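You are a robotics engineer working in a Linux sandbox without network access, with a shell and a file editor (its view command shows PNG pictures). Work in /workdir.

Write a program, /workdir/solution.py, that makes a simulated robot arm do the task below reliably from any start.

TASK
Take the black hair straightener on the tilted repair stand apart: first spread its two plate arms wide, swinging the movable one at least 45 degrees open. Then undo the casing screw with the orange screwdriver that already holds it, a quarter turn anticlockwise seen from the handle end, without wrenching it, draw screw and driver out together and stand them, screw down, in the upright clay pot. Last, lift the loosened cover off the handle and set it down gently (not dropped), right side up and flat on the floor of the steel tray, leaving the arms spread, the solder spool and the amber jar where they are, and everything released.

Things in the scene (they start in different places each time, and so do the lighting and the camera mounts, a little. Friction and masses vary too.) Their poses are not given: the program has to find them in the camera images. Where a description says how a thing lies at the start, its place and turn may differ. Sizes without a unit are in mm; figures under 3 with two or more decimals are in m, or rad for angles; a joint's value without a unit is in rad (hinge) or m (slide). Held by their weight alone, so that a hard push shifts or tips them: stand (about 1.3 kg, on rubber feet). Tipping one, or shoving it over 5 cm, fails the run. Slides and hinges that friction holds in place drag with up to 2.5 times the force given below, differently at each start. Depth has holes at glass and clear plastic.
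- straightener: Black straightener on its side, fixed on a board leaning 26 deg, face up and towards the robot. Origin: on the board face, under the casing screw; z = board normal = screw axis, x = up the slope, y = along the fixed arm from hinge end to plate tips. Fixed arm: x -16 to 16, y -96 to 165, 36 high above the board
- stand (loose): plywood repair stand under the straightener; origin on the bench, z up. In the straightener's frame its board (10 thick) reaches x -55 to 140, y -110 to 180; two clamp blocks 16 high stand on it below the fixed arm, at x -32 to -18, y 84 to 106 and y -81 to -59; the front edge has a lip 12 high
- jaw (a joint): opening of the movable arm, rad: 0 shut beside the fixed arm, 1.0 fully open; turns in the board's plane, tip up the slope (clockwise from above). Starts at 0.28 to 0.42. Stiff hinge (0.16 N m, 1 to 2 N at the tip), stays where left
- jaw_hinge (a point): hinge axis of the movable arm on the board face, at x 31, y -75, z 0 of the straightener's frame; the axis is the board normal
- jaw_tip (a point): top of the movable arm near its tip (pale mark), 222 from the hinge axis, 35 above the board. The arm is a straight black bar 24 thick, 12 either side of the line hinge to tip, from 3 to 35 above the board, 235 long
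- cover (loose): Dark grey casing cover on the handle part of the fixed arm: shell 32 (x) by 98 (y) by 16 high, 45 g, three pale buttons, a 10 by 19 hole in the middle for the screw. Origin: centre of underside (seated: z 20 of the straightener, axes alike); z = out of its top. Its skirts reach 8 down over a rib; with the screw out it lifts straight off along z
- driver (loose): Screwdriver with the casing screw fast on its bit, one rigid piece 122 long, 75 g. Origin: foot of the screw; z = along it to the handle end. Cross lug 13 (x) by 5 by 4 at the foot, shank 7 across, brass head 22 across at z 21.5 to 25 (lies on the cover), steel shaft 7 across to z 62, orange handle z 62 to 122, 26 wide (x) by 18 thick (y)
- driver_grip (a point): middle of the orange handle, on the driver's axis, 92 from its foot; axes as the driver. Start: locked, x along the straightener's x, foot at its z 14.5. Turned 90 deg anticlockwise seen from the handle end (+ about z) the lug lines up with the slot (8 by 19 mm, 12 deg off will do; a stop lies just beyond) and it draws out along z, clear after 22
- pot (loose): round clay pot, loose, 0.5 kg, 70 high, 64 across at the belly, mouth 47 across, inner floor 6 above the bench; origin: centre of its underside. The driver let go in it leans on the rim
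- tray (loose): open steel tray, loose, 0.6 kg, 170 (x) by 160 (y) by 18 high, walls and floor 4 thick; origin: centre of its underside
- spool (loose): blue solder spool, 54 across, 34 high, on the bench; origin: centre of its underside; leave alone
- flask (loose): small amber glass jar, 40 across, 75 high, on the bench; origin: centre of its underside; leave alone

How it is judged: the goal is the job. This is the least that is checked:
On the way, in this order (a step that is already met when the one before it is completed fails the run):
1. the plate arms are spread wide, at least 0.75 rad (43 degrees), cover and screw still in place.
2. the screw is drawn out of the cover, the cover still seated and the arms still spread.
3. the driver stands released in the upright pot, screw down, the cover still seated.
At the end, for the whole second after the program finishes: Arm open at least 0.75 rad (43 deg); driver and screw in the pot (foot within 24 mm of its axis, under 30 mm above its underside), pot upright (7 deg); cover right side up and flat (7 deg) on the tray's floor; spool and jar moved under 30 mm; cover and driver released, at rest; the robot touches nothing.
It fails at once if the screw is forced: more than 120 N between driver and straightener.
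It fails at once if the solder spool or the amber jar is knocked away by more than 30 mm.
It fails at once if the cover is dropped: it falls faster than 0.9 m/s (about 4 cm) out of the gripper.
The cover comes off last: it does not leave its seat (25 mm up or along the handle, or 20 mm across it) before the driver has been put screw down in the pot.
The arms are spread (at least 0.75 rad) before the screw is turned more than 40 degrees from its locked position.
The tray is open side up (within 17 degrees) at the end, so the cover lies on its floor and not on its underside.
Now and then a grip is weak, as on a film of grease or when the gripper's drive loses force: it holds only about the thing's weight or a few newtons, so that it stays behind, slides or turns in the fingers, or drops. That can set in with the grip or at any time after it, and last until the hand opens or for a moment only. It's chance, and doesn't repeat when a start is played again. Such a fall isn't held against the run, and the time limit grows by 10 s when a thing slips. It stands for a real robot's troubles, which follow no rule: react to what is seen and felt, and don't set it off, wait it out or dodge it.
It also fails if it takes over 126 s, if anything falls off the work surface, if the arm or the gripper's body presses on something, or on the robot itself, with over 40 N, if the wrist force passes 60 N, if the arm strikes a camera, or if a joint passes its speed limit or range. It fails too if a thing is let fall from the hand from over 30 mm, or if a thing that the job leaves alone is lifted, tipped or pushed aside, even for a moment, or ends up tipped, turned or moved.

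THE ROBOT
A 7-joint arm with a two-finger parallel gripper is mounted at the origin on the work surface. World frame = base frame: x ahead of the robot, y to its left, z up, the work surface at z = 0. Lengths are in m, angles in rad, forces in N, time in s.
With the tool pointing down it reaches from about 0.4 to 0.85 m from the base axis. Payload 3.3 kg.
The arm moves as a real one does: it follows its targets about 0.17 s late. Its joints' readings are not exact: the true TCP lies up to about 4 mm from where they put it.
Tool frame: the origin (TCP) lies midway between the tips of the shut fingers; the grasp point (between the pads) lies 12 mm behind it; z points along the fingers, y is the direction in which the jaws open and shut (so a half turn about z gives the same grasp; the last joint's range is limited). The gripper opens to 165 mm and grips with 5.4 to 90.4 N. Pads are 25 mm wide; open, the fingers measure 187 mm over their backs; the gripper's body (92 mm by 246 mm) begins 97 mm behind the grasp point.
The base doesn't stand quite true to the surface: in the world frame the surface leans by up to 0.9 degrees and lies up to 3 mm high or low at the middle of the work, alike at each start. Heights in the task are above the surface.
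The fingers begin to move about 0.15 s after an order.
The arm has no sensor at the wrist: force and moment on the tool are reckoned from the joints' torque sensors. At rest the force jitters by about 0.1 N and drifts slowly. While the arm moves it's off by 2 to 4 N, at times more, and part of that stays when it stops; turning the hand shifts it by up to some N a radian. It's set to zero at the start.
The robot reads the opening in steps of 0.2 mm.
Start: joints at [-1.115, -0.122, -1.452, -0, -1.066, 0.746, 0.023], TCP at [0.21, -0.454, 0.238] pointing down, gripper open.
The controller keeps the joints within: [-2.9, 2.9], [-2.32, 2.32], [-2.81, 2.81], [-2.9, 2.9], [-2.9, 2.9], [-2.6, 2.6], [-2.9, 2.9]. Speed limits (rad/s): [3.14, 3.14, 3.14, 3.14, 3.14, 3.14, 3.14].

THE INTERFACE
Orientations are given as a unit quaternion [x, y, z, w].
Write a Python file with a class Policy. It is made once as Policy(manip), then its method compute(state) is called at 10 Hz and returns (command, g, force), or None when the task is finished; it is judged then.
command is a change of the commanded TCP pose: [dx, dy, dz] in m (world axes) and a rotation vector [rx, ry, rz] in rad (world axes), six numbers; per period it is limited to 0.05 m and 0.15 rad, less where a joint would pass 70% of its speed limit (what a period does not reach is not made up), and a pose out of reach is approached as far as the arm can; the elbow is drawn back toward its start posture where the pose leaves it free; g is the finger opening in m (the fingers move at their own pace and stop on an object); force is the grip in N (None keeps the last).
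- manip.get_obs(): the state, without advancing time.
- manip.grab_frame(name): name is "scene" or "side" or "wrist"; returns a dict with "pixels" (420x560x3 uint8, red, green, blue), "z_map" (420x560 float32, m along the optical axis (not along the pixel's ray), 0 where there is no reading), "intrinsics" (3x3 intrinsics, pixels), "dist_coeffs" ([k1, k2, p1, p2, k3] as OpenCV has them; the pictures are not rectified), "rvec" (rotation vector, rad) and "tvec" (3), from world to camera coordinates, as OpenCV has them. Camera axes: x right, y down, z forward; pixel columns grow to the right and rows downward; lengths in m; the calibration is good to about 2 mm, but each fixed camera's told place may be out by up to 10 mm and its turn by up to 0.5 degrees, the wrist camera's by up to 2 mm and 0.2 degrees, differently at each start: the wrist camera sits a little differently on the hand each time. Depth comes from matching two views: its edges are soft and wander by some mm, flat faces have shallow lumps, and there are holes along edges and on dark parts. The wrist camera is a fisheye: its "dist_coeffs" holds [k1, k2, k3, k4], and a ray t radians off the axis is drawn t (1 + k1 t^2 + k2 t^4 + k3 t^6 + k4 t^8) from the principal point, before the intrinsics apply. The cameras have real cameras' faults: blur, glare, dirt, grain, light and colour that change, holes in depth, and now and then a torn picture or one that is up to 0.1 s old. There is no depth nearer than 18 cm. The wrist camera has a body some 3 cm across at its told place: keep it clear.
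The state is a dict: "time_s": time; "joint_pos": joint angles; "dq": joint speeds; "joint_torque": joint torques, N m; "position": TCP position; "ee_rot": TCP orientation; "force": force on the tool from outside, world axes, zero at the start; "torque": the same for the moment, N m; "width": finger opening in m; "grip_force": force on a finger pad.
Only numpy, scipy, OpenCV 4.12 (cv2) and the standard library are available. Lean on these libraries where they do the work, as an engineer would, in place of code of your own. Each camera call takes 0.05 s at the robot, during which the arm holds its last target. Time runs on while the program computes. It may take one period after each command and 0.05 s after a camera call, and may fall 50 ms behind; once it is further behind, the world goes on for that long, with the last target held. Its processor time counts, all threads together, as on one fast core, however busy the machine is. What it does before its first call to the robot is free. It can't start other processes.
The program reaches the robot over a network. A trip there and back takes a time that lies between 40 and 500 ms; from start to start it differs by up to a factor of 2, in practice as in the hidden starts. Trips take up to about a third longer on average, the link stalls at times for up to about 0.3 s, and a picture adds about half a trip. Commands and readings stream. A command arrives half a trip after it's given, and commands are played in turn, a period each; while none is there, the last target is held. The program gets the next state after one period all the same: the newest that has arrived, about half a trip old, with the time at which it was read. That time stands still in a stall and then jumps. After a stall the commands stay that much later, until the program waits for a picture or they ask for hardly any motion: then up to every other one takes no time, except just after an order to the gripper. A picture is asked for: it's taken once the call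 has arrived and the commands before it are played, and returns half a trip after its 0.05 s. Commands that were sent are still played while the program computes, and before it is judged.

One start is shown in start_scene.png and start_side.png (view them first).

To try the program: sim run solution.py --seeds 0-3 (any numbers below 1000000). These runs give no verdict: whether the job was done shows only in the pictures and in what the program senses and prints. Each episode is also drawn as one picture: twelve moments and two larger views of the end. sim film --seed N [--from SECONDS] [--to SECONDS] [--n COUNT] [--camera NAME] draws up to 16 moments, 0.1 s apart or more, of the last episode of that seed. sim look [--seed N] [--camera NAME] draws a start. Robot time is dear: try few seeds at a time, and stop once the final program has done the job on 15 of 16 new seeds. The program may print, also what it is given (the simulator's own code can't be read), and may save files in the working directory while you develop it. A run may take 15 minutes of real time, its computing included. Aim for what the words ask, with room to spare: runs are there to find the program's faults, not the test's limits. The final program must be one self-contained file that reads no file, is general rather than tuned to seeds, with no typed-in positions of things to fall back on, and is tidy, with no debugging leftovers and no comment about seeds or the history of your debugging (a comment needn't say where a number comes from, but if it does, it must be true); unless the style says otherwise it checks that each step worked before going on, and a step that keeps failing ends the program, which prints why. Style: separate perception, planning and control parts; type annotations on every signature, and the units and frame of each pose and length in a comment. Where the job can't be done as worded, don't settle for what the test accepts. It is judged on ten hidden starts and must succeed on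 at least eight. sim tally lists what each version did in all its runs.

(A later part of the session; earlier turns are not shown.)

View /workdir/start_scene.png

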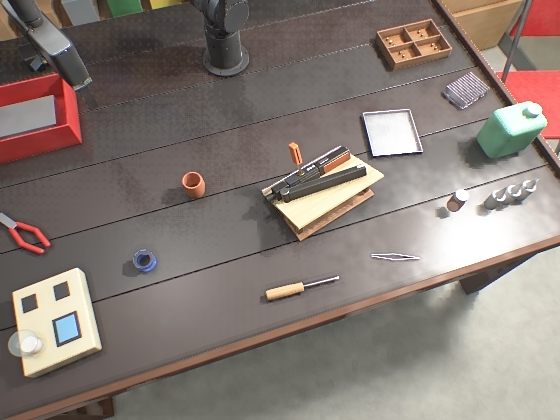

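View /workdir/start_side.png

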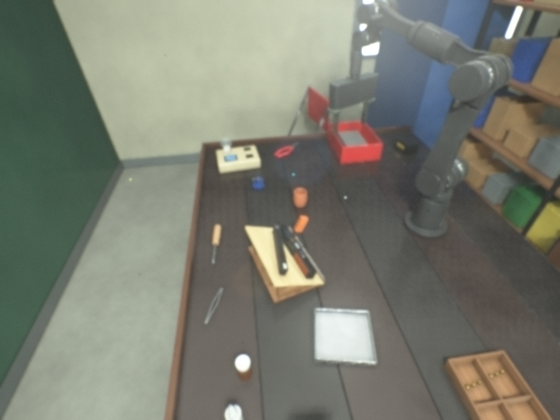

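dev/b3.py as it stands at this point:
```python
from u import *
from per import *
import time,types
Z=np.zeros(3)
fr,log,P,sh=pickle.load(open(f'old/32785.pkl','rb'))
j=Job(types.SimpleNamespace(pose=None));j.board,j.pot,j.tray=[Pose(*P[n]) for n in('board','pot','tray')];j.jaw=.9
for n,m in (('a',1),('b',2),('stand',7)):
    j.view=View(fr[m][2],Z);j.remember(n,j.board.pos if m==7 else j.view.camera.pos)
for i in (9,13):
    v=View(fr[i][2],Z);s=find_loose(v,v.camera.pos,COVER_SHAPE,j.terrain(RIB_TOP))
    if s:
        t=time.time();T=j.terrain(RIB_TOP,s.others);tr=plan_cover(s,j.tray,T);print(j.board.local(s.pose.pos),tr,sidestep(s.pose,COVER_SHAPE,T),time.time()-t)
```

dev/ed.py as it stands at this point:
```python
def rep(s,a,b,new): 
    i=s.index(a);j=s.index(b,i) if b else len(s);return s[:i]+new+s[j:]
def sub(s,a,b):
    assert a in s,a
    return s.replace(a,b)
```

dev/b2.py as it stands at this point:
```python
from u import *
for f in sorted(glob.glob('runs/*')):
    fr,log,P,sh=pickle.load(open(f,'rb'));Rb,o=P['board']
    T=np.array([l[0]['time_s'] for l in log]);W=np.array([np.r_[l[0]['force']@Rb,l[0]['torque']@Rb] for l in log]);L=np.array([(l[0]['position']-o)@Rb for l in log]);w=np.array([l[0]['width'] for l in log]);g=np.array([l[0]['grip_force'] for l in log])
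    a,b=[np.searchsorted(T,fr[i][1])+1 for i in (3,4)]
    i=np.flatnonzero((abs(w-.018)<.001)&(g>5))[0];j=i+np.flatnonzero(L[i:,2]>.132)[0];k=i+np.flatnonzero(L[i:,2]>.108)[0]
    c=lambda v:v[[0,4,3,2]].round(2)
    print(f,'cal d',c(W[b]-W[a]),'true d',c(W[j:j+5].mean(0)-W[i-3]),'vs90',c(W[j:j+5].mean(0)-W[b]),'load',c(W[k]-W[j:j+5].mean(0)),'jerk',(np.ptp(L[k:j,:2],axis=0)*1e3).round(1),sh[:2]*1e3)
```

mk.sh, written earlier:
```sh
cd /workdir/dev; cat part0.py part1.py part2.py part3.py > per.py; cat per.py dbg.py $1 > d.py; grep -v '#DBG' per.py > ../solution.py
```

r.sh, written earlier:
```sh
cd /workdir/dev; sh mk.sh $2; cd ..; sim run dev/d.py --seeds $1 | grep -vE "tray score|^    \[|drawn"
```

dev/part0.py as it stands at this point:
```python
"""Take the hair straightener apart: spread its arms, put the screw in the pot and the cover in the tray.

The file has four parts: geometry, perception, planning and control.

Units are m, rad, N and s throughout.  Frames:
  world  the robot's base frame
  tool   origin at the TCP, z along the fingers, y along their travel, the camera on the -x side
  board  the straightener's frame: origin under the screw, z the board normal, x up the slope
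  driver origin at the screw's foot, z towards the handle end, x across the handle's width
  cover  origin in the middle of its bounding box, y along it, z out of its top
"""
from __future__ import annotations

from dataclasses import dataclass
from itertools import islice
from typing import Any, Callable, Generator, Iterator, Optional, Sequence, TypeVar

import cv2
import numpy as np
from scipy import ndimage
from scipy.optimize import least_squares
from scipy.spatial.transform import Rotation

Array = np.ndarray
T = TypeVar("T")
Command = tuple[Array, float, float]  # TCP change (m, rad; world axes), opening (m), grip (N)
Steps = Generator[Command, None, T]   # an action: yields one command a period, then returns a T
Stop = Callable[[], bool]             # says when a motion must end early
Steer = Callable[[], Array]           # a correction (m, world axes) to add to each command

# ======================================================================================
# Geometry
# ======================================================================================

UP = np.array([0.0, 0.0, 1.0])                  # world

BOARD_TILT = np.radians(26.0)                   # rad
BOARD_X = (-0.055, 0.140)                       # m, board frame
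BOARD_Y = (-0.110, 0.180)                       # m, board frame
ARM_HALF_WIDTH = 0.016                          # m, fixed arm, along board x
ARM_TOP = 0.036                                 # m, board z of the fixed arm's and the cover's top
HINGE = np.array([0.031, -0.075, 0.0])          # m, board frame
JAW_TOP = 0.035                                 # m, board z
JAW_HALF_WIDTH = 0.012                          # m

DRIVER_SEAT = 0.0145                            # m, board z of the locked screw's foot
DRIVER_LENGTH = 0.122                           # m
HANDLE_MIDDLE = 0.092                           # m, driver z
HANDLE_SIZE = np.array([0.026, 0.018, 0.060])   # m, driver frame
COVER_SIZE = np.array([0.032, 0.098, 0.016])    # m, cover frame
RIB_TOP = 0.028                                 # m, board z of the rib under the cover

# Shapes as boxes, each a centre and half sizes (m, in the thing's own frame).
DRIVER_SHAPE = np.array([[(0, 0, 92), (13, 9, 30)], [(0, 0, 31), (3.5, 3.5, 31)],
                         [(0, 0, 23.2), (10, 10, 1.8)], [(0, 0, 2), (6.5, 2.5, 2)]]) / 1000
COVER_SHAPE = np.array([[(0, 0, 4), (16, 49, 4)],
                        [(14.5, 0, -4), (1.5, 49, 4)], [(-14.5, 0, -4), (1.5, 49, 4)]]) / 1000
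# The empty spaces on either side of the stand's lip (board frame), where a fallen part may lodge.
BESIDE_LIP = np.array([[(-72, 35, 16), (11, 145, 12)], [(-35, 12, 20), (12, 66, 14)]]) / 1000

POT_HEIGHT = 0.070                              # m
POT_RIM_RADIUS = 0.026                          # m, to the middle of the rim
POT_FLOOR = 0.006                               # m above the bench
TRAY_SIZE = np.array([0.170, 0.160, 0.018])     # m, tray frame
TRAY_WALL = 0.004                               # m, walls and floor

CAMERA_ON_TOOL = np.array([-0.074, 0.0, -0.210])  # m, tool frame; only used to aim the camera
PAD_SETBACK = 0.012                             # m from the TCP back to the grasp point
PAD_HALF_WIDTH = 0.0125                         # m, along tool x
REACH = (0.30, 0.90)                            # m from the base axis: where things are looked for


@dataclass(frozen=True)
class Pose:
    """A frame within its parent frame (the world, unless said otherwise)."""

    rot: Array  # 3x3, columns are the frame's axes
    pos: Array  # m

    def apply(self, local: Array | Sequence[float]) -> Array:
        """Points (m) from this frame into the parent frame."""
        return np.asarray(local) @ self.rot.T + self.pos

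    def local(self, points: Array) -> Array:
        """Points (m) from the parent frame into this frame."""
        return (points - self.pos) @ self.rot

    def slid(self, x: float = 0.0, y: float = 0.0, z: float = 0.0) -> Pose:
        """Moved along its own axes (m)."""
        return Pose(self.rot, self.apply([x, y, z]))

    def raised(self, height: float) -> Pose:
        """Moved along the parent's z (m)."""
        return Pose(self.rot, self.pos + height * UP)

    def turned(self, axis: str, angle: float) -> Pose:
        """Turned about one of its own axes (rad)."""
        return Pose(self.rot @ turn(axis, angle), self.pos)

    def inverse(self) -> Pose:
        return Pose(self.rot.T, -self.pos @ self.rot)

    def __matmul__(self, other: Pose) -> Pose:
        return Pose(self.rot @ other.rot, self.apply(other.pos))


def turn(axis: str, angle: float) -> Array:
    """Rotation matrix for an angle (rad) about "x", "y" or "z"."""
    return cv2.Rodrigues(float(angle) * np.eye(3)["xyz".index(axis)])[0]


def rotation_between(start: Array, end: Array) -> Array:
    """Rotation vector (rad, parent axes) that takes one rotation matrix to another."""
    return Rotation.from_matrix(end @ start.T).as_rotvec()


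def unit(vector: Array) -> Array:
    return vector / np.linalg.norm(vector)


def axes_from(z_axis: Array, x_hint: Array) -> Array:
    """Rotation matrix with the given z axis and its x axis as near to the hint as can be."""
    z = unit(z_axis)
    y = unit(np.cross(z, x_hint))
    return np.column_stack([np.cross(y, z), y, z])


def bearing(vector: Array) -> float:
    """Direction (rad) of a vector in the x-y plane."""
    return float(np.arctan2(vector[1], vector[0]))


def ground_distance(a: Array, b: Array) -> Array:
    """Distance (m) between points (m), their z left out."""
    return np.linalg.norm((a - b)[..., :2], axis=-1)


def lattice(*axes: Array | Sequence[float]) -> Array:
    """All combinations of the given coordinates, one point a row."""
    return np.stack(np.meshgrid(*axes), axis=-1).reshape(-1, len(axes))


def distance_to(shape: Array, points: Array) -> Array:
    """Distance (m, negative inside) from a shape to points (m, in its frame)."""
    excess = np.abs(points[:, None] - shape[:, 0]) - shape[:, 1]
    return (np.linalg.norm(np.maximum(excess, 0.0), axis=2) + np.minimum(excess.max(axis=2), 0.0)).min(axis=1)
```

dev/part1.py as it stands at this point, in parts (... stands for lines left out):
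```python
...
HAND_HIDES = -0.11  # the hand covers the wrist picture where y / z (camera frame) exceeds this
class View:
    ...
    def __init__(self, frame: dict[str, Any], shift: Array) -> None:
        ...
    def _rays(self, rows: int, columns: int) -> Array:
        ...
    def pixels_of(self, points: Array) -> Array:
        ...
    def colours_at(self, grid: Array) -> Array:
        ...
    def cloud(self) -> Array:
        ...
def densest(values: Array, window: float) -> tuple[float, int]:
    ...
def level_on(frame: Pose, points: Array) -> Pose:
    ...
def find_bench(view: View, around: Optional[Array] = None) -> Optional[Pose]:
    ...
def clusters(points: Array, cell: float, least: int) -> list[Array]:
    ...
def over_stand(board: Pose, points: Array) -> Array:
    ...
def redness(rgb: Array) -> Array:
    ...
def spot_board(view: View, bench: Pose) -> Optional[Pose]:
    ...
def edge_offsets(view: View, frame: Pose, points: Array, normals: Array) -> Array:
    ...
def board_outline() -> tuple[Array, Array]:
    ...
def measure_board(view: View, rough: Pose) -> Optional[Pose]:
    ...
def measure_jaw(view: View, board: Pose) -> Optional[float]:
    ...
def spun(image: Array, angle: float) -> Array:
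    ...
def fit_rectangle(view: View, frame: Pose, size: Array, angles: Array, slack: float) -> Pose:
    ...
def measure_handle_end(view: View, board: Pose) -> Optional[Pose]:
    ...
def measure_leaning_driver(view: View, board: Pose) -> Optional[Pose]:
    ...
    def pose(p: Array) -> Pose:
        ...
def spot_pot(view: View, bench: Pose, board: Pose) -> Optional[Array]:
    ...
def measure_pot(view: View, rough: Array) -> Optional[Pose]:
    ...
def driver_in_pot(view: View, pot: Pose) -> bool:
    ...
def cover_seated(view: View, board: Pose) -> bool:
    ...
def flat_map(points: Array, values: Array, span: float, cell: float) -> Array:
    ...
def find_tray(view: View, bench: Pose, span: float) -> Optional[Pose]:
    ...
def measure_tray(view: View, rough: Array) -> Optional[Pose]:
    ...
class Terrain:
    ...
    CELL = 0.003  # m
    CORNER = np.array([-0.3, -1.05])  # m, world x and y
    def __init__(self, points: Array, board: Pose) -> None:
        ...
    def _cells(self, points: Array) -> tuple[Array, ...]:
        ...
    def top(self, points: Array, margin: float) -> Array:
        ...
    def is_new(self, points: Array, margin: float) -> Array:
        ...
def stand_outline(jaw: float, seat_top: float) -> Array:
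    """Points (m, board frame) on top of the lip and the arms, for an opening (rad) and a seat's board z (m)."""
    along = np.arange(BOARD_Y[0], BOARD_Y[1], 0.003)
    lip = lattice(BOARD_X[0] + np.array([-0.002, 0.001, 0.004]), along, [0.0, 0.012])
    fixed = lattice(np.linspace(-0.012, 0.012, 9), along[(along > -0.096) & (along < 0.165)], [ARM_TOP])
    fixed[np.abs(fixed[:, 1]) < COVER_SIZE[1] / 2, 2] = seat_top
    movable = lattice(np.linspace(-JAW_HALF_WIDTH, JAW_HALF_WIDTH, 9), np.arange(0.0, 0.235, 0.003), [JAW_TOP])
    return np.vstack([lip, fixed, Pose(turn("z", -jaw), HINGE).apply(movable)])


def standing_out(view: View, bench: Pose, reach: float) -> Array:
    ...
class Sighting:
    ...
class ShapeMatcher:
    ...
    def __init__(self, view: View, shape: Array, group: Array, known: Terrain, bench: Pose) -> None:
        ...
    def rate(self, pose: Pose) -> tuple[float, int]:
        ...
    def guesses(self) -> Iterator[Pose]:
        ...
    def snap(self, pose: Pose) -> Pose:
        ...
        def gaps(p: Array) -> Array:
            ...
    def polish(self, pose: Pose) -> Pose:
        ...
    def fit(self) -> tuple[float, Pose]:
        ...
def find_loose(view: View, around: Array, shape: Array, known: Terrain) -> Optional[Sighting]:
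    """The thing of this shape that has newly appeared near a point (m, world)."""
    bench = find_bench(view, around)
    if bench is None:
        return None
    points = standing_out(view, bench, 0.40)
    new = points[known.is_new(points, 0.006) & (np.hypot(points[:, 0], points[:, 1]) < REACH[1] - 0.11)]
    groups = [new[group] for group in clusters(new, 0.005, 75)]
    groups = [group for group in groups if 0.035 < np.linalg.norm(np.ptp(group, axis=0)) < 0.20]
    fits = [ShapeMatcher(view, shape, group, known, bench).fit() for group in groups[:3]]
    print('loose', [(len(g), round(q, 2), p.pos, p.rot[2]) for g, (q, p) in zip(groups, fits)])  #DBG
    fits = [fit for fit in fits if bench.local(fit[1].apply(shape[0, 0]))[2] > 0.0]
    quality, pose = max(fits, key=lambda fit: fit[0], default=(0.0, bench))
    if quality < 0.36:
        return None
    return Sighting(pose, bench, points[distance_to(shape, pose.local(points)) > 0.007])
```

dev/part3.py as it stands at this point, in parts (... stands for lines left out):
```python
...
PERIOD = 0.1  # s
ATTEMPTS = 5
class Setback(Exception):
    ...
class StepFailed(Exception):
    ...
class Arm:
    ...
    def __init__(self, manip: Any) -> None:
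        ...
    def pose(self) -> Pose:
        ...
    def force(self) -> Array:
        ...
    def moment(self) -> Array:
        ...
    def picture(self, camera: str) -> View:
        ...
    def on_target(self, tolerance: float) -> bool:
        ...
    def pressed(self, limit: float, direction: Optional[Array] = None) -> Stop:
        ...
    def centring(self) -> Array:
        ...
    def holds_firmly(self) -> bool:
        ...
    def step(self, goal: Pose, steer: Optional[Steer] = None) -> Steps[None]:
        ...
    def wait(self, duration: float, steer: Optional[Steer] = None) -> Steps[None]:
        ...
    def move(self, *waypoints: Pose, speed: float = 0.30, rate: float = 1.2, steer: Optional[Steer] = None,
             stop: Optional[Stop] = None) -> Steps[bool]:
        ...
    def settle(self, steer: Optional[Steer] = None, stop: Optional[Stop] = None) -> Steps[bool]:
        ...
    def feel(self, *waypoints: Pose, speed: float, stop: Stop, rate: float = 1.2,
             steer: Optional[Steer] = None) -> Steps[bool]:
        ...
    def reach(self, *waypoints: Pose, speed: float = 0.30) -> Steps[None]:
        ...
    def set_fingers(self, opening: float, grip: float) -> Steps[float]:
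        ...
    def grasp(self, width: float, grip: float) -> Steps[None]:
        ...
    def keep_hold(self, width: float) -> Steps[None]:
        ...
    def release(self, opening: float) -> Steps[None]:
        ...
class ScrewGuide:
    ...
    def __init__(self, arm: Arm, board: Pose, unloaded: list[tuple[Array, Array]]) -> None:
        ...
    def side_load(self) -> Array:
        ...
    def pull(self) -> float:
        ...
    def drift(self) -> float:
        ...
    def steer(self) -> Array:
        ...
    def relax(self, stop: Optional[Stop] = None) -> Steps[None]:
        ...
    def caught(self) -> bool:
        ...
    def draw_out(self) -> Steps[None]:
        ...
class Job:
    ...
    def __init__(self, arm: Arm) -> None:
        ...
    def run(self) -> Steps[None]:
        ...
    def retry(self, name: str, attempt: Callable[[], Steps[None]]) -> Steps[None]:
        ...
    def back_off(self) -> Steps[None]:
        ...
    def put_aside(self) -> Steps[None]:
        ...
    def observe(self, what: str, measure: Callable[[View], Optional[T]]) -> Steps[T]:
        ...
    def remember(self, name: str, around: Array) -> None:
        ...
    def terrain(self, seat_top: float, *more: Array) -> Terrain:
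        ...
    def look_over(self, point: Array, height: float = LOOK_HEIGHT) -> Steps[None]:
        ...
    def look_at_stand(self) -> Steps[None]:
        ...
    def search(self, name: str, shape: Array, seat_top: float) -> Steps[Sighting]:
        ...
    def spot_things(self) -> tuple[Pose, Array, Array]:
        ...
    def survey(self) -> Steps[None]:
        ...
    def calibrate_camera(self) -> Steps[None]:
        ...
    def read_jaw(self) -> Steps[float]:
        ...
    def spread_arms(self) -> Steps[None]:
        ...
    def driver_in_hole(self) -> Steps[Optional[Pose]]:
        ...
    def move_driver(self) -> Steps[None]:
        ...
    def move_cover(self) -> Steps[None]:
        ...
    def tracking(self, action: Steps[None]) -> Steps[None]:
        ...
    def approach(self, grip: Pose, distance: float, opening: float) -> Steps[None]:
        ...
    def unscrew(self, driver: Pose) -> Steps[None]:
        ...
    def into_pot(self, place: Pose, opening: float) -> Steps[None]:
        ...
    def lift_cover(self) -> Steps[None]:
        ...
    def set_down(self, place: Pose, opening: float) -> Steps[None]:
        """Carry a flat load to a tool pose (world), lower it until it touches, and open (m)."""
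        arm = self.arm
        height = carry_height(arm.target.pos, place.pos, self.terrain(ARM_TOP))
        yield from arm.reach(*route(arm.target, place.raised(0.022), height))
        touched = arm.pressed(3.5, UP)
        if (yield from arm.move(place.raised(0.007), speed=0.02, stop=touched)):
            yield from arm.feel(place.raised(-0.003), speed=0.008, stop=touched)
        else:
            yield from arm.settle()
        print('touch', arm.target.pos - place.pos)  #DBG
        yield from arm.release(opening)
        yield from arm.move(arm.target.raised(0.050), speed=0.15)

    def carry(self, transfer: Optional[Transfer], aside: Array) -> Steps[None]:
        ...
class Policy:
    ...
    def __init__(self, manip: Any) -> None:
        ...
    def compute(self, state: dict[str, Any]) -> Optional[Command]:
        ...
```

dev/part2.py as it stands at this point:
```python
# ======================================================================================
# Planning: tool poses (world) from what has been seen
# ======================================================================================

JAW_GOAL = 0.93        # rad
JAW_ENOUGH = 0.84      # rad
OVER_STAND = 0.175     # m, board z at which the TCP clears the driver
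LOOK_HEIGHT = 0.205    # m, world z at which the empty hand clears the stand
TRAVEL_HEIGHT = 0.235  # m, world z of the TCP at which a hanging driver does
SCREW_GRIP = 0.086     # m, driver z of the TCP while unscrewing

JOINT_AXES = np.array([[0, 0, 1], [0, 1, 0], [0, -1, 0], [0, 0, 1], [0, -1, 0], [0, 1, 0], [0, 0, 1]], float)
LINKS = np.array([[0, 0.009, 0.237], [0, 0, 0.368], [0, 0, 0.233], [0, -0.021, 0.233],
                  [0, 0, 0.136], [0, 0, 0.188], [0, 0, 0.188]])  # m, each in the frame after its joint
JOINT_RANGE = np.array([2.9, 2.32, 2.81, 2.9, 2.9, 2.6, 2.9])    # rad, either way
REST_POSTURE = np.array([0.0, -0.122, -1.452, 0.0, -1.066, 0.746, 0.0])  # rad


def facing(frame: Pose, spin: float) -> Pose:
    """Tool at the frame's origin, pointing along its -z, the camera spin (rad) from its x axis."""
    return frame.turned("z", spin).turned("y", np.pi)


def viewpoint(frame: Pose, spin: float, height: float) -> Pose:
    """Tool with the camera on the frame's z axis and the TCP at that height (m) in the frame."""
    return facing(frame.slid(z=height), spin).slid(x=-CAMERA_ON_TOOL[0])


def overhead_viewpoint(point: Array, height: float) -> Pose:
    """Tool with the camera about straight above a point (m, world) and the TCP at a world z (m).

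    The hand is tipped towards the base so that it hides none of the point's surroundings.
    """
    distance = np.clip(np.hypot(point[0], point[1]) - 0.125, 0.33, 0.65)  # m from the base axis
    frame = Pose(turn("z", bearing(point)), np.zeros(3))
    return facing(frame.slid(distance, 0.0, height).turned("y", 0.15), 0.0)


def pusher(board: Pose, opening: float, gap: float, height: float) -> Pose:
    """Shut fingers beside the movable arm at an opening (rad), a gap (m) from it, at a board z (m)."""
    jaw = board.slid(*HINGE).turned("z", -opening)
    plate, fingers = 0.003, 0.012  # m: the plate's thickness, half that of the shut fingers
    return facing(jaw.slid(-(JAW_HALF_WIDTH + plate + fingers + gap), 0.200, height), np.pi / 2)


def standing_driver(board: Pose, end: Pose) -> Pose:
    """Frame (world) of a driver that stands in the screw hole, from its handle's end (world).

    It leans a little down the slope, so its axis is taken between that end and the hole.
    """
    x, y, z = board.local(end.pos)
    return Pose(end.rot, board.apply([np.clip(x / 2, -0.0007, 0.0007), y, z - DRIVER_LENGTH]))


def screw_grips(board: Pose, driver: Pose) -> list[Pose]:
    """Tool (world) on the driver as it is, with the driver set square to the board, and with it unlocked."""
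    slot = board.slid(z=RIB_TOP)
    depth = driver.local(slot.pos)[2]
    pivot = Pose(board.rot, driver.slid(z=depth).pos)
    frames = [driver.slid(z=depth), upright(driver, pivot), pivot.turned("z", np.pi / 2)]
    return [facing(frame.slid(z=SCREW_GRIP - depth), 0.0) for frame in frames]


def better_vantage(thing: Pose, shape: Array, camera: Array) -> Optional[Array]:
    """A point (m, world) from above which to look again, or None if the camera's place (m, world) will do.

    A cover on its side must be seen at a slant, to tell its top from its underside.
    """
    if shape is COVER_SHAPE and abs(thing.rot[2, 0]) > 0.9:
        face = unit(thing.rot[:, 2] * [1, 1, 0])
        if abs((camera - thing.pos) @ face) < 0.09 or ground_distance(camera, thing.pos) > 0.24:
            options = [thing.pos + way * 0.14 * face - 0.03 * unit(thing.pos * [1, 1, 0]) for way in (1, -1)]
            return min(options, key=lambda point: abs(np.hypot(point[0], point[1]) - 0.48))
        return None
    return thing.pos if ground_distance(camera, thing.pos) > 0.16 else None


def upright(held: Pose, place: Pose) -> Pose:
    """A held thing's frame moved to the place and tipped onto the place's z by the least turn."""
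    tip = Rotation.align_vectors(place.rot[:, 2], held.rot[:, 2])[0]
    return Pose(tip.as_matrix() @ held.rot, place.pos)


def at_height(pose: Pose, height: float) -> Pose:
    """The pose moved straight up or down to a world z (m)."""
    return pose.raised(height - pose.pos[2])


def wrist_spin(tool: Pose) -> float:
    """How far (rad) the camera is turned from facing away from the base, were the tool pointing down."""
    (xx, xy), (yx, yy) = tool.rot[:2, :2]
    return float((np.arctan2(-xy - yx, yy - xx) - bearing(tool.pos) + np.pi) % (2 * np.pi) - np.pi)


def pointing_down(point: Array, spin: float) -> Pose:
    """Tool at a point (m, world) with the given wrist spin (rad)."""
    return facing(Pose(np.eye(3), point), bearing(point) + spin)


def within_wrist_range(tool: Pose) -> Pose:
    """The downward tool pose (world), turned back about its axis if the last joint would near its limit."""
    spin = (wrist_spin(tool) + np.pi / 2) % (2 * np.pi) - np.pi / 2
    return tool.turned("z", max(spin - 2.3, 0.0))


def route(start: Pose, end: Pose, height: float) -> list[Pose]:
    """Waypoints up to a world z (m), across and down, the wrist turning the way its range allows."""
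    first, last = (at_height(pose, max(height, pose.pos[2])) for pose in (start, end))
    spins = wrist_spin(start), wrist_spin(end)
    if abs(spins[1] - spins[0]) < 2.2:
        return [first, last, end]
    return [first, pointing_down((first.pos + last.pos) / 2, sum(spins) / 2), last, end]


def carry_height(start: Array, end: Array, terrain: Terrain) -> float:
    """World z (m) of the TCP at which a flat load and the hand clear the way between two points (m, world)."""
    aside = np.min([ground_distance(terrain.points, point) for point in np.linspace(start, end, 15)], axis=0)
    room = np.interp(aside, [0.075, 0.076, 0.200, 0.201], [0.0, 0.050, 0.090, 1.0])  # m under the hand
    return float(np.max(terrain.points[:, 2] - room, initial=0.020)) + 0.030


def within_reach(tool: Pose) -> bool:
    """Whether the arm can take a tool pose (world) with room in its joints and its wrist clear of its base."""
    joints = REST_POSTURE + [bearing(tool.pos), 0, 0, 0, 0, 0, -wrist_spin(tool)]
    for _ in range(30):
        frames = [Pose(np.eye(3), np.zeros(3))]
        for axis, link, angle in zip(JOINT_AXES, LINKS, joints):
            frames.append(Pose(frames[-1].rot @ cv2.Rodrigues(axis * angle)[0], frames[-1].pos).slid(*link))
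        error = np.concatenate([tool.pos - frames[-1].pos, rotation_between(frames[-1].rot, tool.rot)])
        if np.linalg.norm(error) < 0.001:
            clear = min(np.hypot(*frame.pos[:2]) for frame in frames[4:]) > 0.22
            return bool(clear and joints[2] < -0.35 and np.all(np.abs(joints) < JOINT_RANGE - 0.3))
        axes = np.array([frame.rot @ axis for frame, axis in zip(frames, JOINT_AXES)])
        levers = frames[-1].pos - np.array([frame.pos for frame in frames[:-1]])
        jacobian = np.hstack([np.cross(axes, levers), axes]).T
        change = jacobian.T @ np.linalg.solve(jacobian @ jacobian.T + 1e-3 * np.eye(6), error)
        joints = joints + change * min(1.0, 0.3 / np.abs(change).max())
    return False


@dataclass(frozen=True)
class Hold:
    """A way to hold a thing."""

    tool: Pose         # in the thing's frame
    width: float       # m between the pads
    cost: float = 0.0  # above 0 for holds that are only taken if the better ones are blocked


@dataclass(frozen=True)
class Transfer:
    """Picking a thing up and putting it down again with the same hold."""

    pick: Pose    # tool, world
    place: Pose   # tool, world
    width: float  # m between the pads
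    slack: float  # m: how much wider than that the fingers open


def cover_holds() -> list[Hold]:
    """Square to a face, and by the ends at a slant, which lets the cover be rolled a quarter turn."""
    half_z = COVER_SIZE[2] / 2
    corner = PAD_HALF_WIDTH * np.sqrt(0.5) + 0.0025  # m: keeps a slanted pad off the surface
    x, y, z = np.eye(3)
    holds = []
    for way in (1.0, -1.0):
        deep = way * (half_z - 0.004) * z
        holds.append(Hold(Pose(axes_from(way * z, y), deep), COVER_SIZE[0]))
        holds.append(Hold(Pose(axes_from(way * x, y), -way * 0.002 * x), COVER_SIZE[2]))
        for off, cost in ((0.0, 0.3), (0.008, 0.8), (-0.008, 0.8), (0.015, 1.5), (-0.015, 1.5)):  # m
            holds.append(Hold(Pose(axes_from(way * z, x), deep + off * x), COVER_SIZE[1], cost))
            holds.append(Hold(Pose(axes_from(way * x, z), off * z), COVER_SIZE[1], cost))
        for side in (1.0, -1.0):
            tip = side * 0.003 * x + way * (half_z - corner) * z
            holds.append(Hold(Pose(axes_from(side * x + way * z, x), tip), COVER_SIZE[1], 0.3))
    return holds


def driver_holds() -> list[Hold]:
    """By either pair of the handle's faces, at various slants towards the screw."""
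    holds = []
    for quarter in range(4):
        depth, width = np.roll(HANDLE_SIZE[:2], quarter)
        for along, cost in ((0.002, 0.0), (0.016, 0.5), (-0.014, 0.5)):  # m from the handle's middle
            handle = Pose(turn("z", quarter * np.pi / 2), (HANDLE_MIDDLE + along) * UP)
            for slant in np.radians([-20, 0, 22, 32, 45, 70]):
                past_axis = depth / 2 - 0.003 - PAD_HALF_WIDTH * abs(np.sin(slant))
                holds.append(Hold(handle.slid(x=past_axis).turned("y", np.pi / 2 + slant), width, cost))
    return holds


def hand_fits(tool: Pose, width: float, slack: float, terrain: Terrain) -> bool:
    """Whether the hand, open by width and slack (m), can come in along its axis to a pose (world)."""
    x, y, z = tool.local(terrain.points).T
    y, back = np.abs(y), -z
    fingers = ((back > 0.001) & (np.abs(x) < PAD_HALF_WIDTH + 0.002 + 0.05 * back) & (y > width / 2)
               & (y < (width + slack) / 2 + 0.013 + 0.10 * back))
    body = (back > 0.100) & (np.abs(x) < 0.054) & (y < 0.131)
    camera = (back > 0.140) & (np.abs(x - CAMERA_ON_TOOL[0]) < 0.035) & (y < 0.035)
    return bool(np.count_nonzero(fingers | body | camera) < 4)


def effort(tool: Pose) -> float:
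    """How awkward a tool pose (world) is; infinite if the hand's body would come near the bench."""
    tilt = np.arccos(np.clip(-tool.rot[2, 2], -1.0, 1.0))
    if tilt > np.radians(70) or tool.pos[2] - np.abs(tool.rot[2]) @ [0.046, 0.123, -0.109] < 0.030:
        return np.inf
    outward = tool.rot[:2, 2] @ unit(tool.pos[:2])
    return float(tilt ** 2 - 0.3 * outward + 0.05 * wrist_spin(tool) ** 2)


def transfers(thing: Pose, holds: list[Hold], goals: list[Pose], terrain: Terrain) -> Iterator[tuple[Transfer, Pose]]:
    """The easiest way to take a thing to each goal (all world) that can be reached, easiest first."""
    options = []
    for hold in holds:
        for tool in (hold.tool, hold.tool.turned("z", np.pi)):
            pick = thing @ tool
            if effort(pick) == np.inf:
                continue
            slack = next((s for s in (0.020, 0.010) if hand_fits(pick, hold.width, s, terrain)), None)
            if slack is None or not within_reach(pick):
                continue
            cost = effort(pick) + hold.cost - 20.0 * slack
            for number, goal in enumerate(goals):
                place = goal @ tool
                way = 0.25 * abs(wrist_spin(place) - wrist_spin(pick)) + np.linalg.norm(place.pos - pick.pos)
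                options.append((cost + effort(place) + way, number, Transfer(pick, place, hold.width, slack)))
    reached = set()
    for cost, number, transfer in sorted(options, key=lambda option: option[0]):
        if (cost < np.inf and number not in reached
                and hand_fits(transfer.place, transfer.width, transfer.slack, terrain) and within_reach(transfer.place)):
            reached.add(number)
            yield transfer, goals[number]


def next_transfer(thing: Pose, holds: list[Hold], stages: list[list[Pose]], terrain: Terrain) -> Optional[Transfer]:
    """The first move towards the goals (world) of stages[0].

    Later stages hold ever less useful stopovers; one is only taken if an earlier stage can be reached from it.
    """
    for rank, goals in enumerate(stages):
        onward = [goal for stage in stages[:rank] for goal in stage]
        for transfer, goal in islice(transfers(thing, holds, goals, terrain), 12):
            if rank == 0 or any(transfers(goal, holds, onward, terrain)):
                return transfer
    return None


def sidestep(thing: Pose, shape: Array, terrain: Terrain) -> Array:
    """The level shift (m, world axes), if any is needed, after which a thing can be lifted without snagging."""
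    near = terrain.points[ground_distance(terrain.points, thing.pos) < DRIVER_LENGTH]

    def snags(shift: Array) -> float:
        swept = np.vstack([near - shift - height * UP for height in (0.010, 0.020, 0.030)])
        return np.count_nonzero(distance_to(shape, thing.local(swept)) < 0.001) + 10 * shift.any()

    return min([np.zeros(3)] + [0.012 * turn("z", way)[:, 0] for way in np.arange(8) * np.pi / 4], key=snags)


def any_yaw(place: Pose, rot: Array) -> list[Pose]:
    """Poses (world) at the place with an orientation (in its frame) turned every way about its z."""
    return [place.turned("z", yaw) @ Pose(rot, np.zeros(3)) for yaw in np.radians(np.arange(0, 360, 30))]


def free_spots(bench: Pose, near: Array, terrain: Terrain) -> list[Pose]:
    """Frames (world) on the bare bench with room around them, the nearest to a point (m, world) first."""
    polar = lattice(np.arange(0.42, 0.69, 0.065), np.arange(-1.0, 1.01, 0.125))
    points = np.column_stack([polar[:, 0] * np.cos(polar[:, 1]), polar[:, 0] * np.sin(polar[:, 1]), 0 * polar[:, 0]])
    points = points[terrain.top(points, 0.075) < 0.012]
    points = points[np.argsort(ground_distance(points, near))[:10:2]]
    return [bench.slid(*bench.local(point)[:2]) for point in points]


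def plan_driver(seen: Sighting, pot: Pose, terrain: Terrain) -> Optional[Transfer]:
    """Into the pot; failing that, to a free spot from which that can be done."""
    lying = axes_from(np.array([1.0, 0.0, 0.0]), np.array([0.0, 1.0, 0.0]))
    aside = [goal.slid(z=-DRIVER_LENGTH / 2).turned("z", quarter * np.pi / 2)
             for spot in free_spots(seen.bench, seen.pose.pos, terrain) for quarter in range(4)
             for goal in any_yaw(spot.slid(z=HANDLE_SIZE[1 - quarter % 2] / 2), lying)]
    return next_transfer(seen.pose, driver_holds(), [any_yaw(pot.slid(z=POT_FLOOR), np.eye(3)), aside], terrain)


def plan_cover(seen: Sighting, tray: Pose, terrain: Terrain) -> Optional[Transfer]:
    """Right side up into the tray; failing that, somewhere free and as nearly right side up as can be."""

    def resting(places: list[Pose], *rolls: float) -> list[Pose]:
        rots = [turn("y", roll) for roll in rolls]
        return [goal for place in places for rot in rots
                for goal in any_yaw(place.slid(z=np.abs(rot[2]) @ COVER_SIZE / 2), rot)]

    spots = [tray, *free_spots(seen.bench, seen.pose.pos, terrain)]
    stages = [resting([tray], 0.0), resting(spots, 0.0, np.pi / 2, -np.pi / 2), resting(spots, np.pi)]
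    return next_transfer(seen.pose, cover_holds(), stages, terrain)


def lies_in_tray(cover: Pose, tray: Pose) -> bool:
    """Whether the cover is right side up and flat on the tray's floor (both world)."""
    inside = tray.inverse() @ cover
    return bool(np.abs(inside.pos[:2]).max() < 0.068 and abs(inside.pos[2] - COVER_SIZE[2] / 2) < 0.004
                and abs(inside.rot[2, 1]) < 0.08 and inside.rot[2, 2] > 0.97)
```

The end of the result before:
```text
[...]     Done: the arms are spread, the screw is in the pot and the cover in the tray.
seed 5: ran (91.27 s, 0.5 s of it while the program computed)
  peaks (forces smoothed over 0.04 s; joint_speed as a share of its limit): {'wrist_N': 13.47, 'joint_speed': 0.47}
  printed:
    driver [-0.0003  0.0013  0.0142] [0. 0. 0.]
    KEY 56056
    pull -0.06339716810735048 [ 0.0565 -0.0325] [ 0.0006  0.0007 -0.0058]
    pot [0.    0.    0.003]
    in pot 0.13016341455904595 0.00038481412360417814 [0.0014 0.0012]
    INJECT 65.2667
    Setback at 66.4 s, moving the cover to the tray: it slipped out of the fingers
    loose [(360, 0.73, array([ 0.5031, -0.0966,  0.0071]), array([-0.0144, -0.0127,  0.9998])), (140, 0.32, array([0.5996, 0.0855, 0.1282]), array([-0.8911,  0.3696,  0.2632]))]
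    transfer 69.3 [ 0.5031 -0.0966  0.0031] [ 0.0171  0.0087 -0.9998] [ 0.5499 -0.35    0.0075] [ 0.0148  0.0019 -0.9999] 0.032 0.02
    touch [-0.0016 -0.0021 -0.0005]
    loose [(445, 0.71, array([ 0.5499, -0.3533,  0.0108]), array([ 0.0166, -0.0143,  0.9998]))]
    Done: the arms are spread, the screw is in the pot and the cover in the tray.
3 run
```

```bash
cd /workdir/dev; cat >> b3.py <<'E'
im=np.zeros((700,1400,3),'u1')
for n,i in enumerate((9,13)):
    v=View(fr[i][2],Z);p=standing_out(v,find_bench(v,v.camera.pos),.4);L=j.board.local(p);new=j.terrain(RIB_TOP).is_new(p,.006)
    print([len(g) for g in clusters(p[new],.005,5)])
    for l,w in zip(L,new):
        if -.1<l[0]<.01 and -.04<l[1]<.17: cv2.circle(im,(int((l[0]+.1)*6000)+700*n,int((.05-l[2])*6000)),1,(0,255,0) if w else (0,0,255) if l[1]<.04 else (200,200,200))
cv2.imwrite('m.png',im)
E
python3 b3.py
```

View /workdir/dev/m.png

```text
loose []
loose []
[82, 22, 21, 18, 13, 12, 11, 10, 5]
[55, 15, 14, 12, 10, 10, 7, 5]
```

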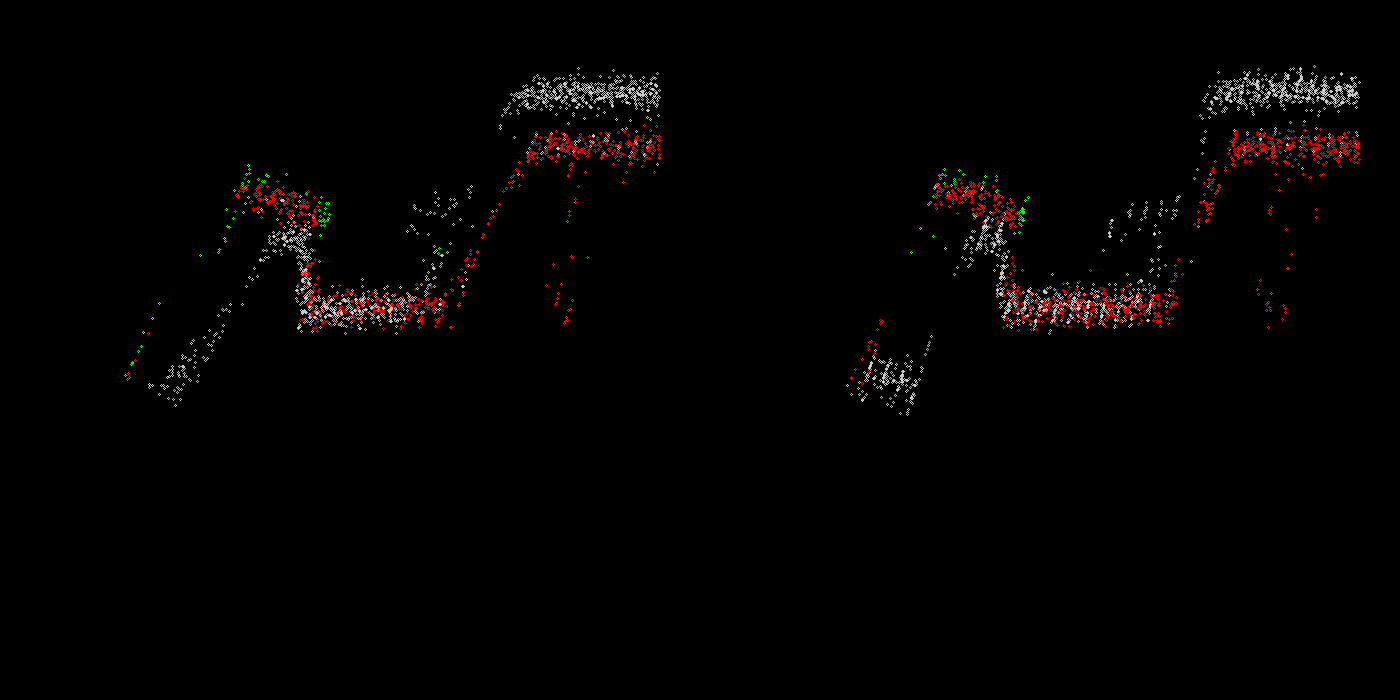

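```bash
cd /workdir/dev; python3 - <<'E'
from ed import *
s=open('part0.py').read()
s=rep(s,"# The empty spaces","POT_HEIGHT",'''# The empty spaces before, behind and above the stand's lip (board frame), where a fallen part may lodge.
BESIDE_LIP = np.array([[(-72, 35, 17), (11, 145, 12)], [(-35, 12, 20), (12, 66, 14)],
                       [(-55, 35, 25), (15, 145, 10.5)]]) / 1000

''')
open('part0.py','w').write(s)
s=open('part1.py').read()
s=sub(s,"np.array([-0.002, 0.001, 0.004])","np.array([0.0, 0.002, 0.004])")
s=sub(s,"quality < 0.36","quality < 0.40")
open('part1.py','w').write(s)
s=open('part3.py').read()
s=sub(s,"place.raised(-0.003), speed=0.008","place.raised(-0.006), speed=0.008")
open('part3.py','w').write(s)
E
sh mk.sh; python3 b3.py; python3 b1.py | grep loose | cut -c1-220
```

```text
loose [(208, 0.57, array([ 0.5679, -0.0668,  0.0297]), array([-0.9971, -0.0023, -0.0763]))]
[-0.0589  0.0026  0.0012] None [-0.012  0.     0.   ] 0.2290937900543213
loose [(203, 0.66, array([ 0.5668, -0.0699,  0.0298]), array([ 0.9973, -0.0128,  0.0729]))]
[-0.0596 -0.0006  0.0016] None [-0.012  0.     0.   ] 0.24417901039123535
[208, 82, 22, 21, 10]
[203, 55, 10, 10, 7, 5]
loose [(386, 0.65, array([0.4335, 0.0368, 0.0075]), array([-0.0795, -0.0157, -0.9967]))]
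loose [(390, 0.75, array([0.5486, 0.1196, 0.0083]), array([ 0.0059, -0.0022, -1.    ]))]
loose [(356, 0.75, array([0.4217, 0.259 , 0.0087]), array([ 0.001 , -1.    ,  0.0022]))]
loose [(330, 0.65, array([0.4222, 0.2588, 0.0093]), array([-0.1056, -0.9944, -0.0035]))]
loose [(339, 0.75, array([ 0.5935, -0.1989,  0.0157]), array([-0.9998,  0.0049,  0.0213]))]
loose [(337, 0.73, array([ 0.5938, -0.1995,  0.0164]), array([-0.9994,  0.0049,  0.0336]))]
loose [(368, 0.75, array([0.5208, 0.2772, 0.0121]), array([0.0382, 0.9992, 0.0144])), (175, 0.29, array([ 0.5179, -0.0079,  0.0746]), array([0.8882, 0.4579, 0.0375])), (109, 0.17, array([0.0927, 0.5603, 0.0161]), array([
loose [(311, 0.34, array([ 0.4217,  0.4105, -0.0017]), array([-0.0221,  0.0006,  0.9998])), (172, 0.74, array([0.5237, 0.0638, 0.0778]), array([ 0.9325, -0.0121, -0.361 ]))]
```

```bash
cd /workdir/dev; python3 - <<'E'
from ed import *
s=open('part2.py').read()
s=rep(s,"        holds.append(Hold(Pose(axes_from(way * z, y), deep)","        for off, cost",'''        for shallow, cost in ((0.0, 0.0), (0.007, 1.2)):  # m
            holds.append(Hold(Pose(axes_from(way * z, y), deep).slid(z=-shallow), COVER_SIZE[0], cost))
            holds.append(Hold(Pose(axes_from(way * x, y), -way * 0.002 * x).slid(z=-shallow), COVER_SIZE[2], cost))
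''')
open('part2.py','w').write(s)
E
sh mk.sh; python3 b3.py; python3 b1.py | tail -1 | cut -c1-200; rm runs/*; sh r.sh 20-25 | grep -vE "board moved|jaw"; python3 b2.py | cut -c1-15,100-
```

```text
loose [(208, 0.57, array([ 0.5679, -0.0668,  0.0297]), array([-0.9971, -0.0023, -0.0763]))]
[-0.0589  0.0026  0.0012] None [-0.012  0.     0.   ] 0.2451488971710205
loose [(203, 0.66, array([ 0.5668, -0.0699,  0.0298]), array([ 0.9973, -0.0128,  0.0729]))]
[-0.0596 -0.0006  0.0016] None [-0.012  0.     0.   ] 0.23874711990356445
[208, 82, 22, 21, 10]
[203, 55, 10, 10, 7, 5]
    0.41 0.18 None 5
seed 20: ran (69.43 s, 0.25 s of it while the program computed)
  peaks (forces smoothed over 0.04 s; joint_speed as a share of its limit): {'wrist_N': 16.53, 'joint_speed': 0.43}
  printed:
    shift [-0.0001 -0.0001]
    driver [-0.0007 -0.0001  0.0147] [0. 0. 0.]
    KEY 46249
    pull 2.5190109780667345 [ 0.6729 -0.4307] [ 0.0004  0.0002 -0.0059]
    pot [0.    0.    0.003]
    in pot 0.1303184530404819 0.0003915540143278914 [0.0014 0.001 ]
    touch [ 0.0002 -0.0002  0.0001]
    loose [(441, 0.7, array([ 0.4816, -0.3124,  0.0103]), array([-0.0128, -0.008 ,  0.9999]))]
    Done: the arms are spread, the screw is in the pot and the cover in the tray.
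seed 21: ran (79.28 s, 0.23 s of it while the program computed)
  peaks (forces smoothed over 0.04 s; joint_speed as a share of its limit): {'wrist_N': 18.63, 'joint_speed': 0.46}
  printed:
    shift [0.0007 0.0007]
    driver [-0.0007  0.0001  0.0147] [0. 0. 0.]
    Weak grip at 32.1 s: taking hold anew
    KEY 39116
    Weak grip at 34.9 s: taking hold anew
    pull 2.447877669385389 [ 0.8366 -0.566 ] [-0.0003  0.0003 -0.0058]
    pot [0.    0.    0.003]
    in pot 0.13055323730769797 0.00039146681078804297 [0.0019 0.0017]
    touch [ 0.     -0.0003 -0.0002]
    loose [(456, 0.76, array([ 0.4261, -0.4076,  0.0104]), array([ 0.0049, -0.0037,  1.    ]))]
    Done: the arms are spread, the screw is in the pot and the cover in the tray.
seed 22: ran (85.26 s, 0.29 s of it while the program computed)
  peaks (forces smoothed over 0.04 s; joint_speed as a share of its limit): {'wrist_N': 12.85, 'joint_speed': 0.46}
  printed:
    shift [ 0.0001 -0.    ]
    driver [-0.0004  0.0004  0.014 ] [0. 0. 0.]
    KEY 27099
    pull 0.9719554982886133 [-0.2837  0.039 ] [ 0.0006  0.0002 -0.0058]
    pot [0.    0.    0.003]
    in pot 0.1297762721555324 0.0003705250314428469 [-0.0013 -0.0011]
    Weak grip at 65.8 s: taking hold anew
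    Weak grip at 68.5 s: taking hold anew
    touch [ 0.0001  0.0003 -0.0002]
    loose [(455, 0.67, array([0.5715, 0.3568, 0.0142]), array([-0.0152,  0.0059,  0.9999]))]
    Done: the arms are spread, the screw is in the pot and the cover in the tray.
seed 23: ran (67.92 s, 0.24 s of it while the program computed)
  peaks (forces smoothed over 0.04 s; joint_speed as a share of its limit): {'wrist_N': 7.53, 'joint_speed': 0.47}
  printed:
    shift [-0.0004  0.0006]
    driver [-0.0006 -0.0001  0.0144] [0. 0. 0.]
    KEY 42548
    pull 0.5668015062304587 [0.0147 0.0952] [ 0.0006  0.0005 -0.0059]
    pot [0.    0.    0.003]
    in pot 0.12995585809268653 0.0003738761419243581 [0.0018 0.0016]
    touch [-0.0001 -0.0002  0.    ]
    loose [(447, 0.74, array([ 0.445 , -0.4072,  0.0114]), array([-0.0134,  0.0076,  0.9999]))]
    Done: the arms are spread, the screw is in the pot and the cover in the tray.
seed 24: ran (69.83 s, 0.28 s of it while the program computed)
  peaks (forces smoothed over 0.04 s; joint_speed as a share of its limit): {'wrist_N': 16.86, 'joint_speed': 0.52}
  printed:
    shift [ 0.0012 -0.0007]
    driver [-0.0006 -0.0004  0.0139] [0. 0. 0.]
    KEY 66785
    pull 0.6540670060071629 [-0.2306  0.152 ] [-0.0003  0.0008 -0.0063]
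    pot [0.    0.    0.003]
    in pot 0.12931171194051053 0.00036410586114446746 [0.0005 0.0019]
    touch [-0.0001 -0.0001 -0.0002]
    loose [(444, 0.69, array([ 0.3979, -0.3665,  0.0098]), array([-0.0447, -0.0089,  0.999 ]))]
    Done: the arms are spread, the screw is in the pot and the cover in the tray.
seed 25: ran (81.25 s, 0.27 s of it while the program computed)
  peaks (forces smoothed over 0.04 s; joint_speed as a share of its limit): {'wrist_N': 20.34, 'joint_speed': 0.49}
  printed:
    shift [-0.0004 -0.0018]
    driver [-0.0004 -0.0001  0.0147] [0. 0. 0.]
    KEY 97718
    pull 0.2450320393983161 [ 0.9516 -0.0463] [ 0.001   0.0017 -0.0057]
    pot [0.    0.    0.003]
    in pot 0.13056005180027055 0.0004097694028059072 [ 0.0009 -0.0018]
    touch [-0.0004  0.0019 -0.0004]
    loose [(449, 0.72, array([0.516 , 0.3483, 0.0122]), array([ 0.0035, -0.0112,  0.9999]))]
    Done: the arms are spread, the screw is in the pot and the cover in the tray.
6 run
runs/27099.pkl 0.09 -1.01] load [-0.1   0.13  0.15 -0.64] jerk [0.5 1.4] [ 0.1497 -0.0016]
runs/39116.pkl 0.04 -2.05] load [ 1.66 -0.2  -0.12 -0.18] jerk [0.9 0.5] [0.7263 0.7194]
runs/42548.pkl 0.08 -3.34] load [-0.57 -0.42 -0.05  3.25] jerk [0.6 0.1] [-0.3569  0.5667]
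runs/46249.pkl 0.03 -2.44] load [ 0.31 -0.13 -0.17 -0.77] jerk [0.3 0.1] [-0.0643 -0.1112]
runs/66785.pkl 0.29 -3.25] load [-0.33 -0.02  0.31  2.17] jerk [0.1 0.3] [ 1.1813 -0.6952]
runs/97718.pkl 0.03 -0.82] load [ 1.79 -0.14  0.17  0.47] jerk [1.  0.9] [-0.4461 -1.7748]
```

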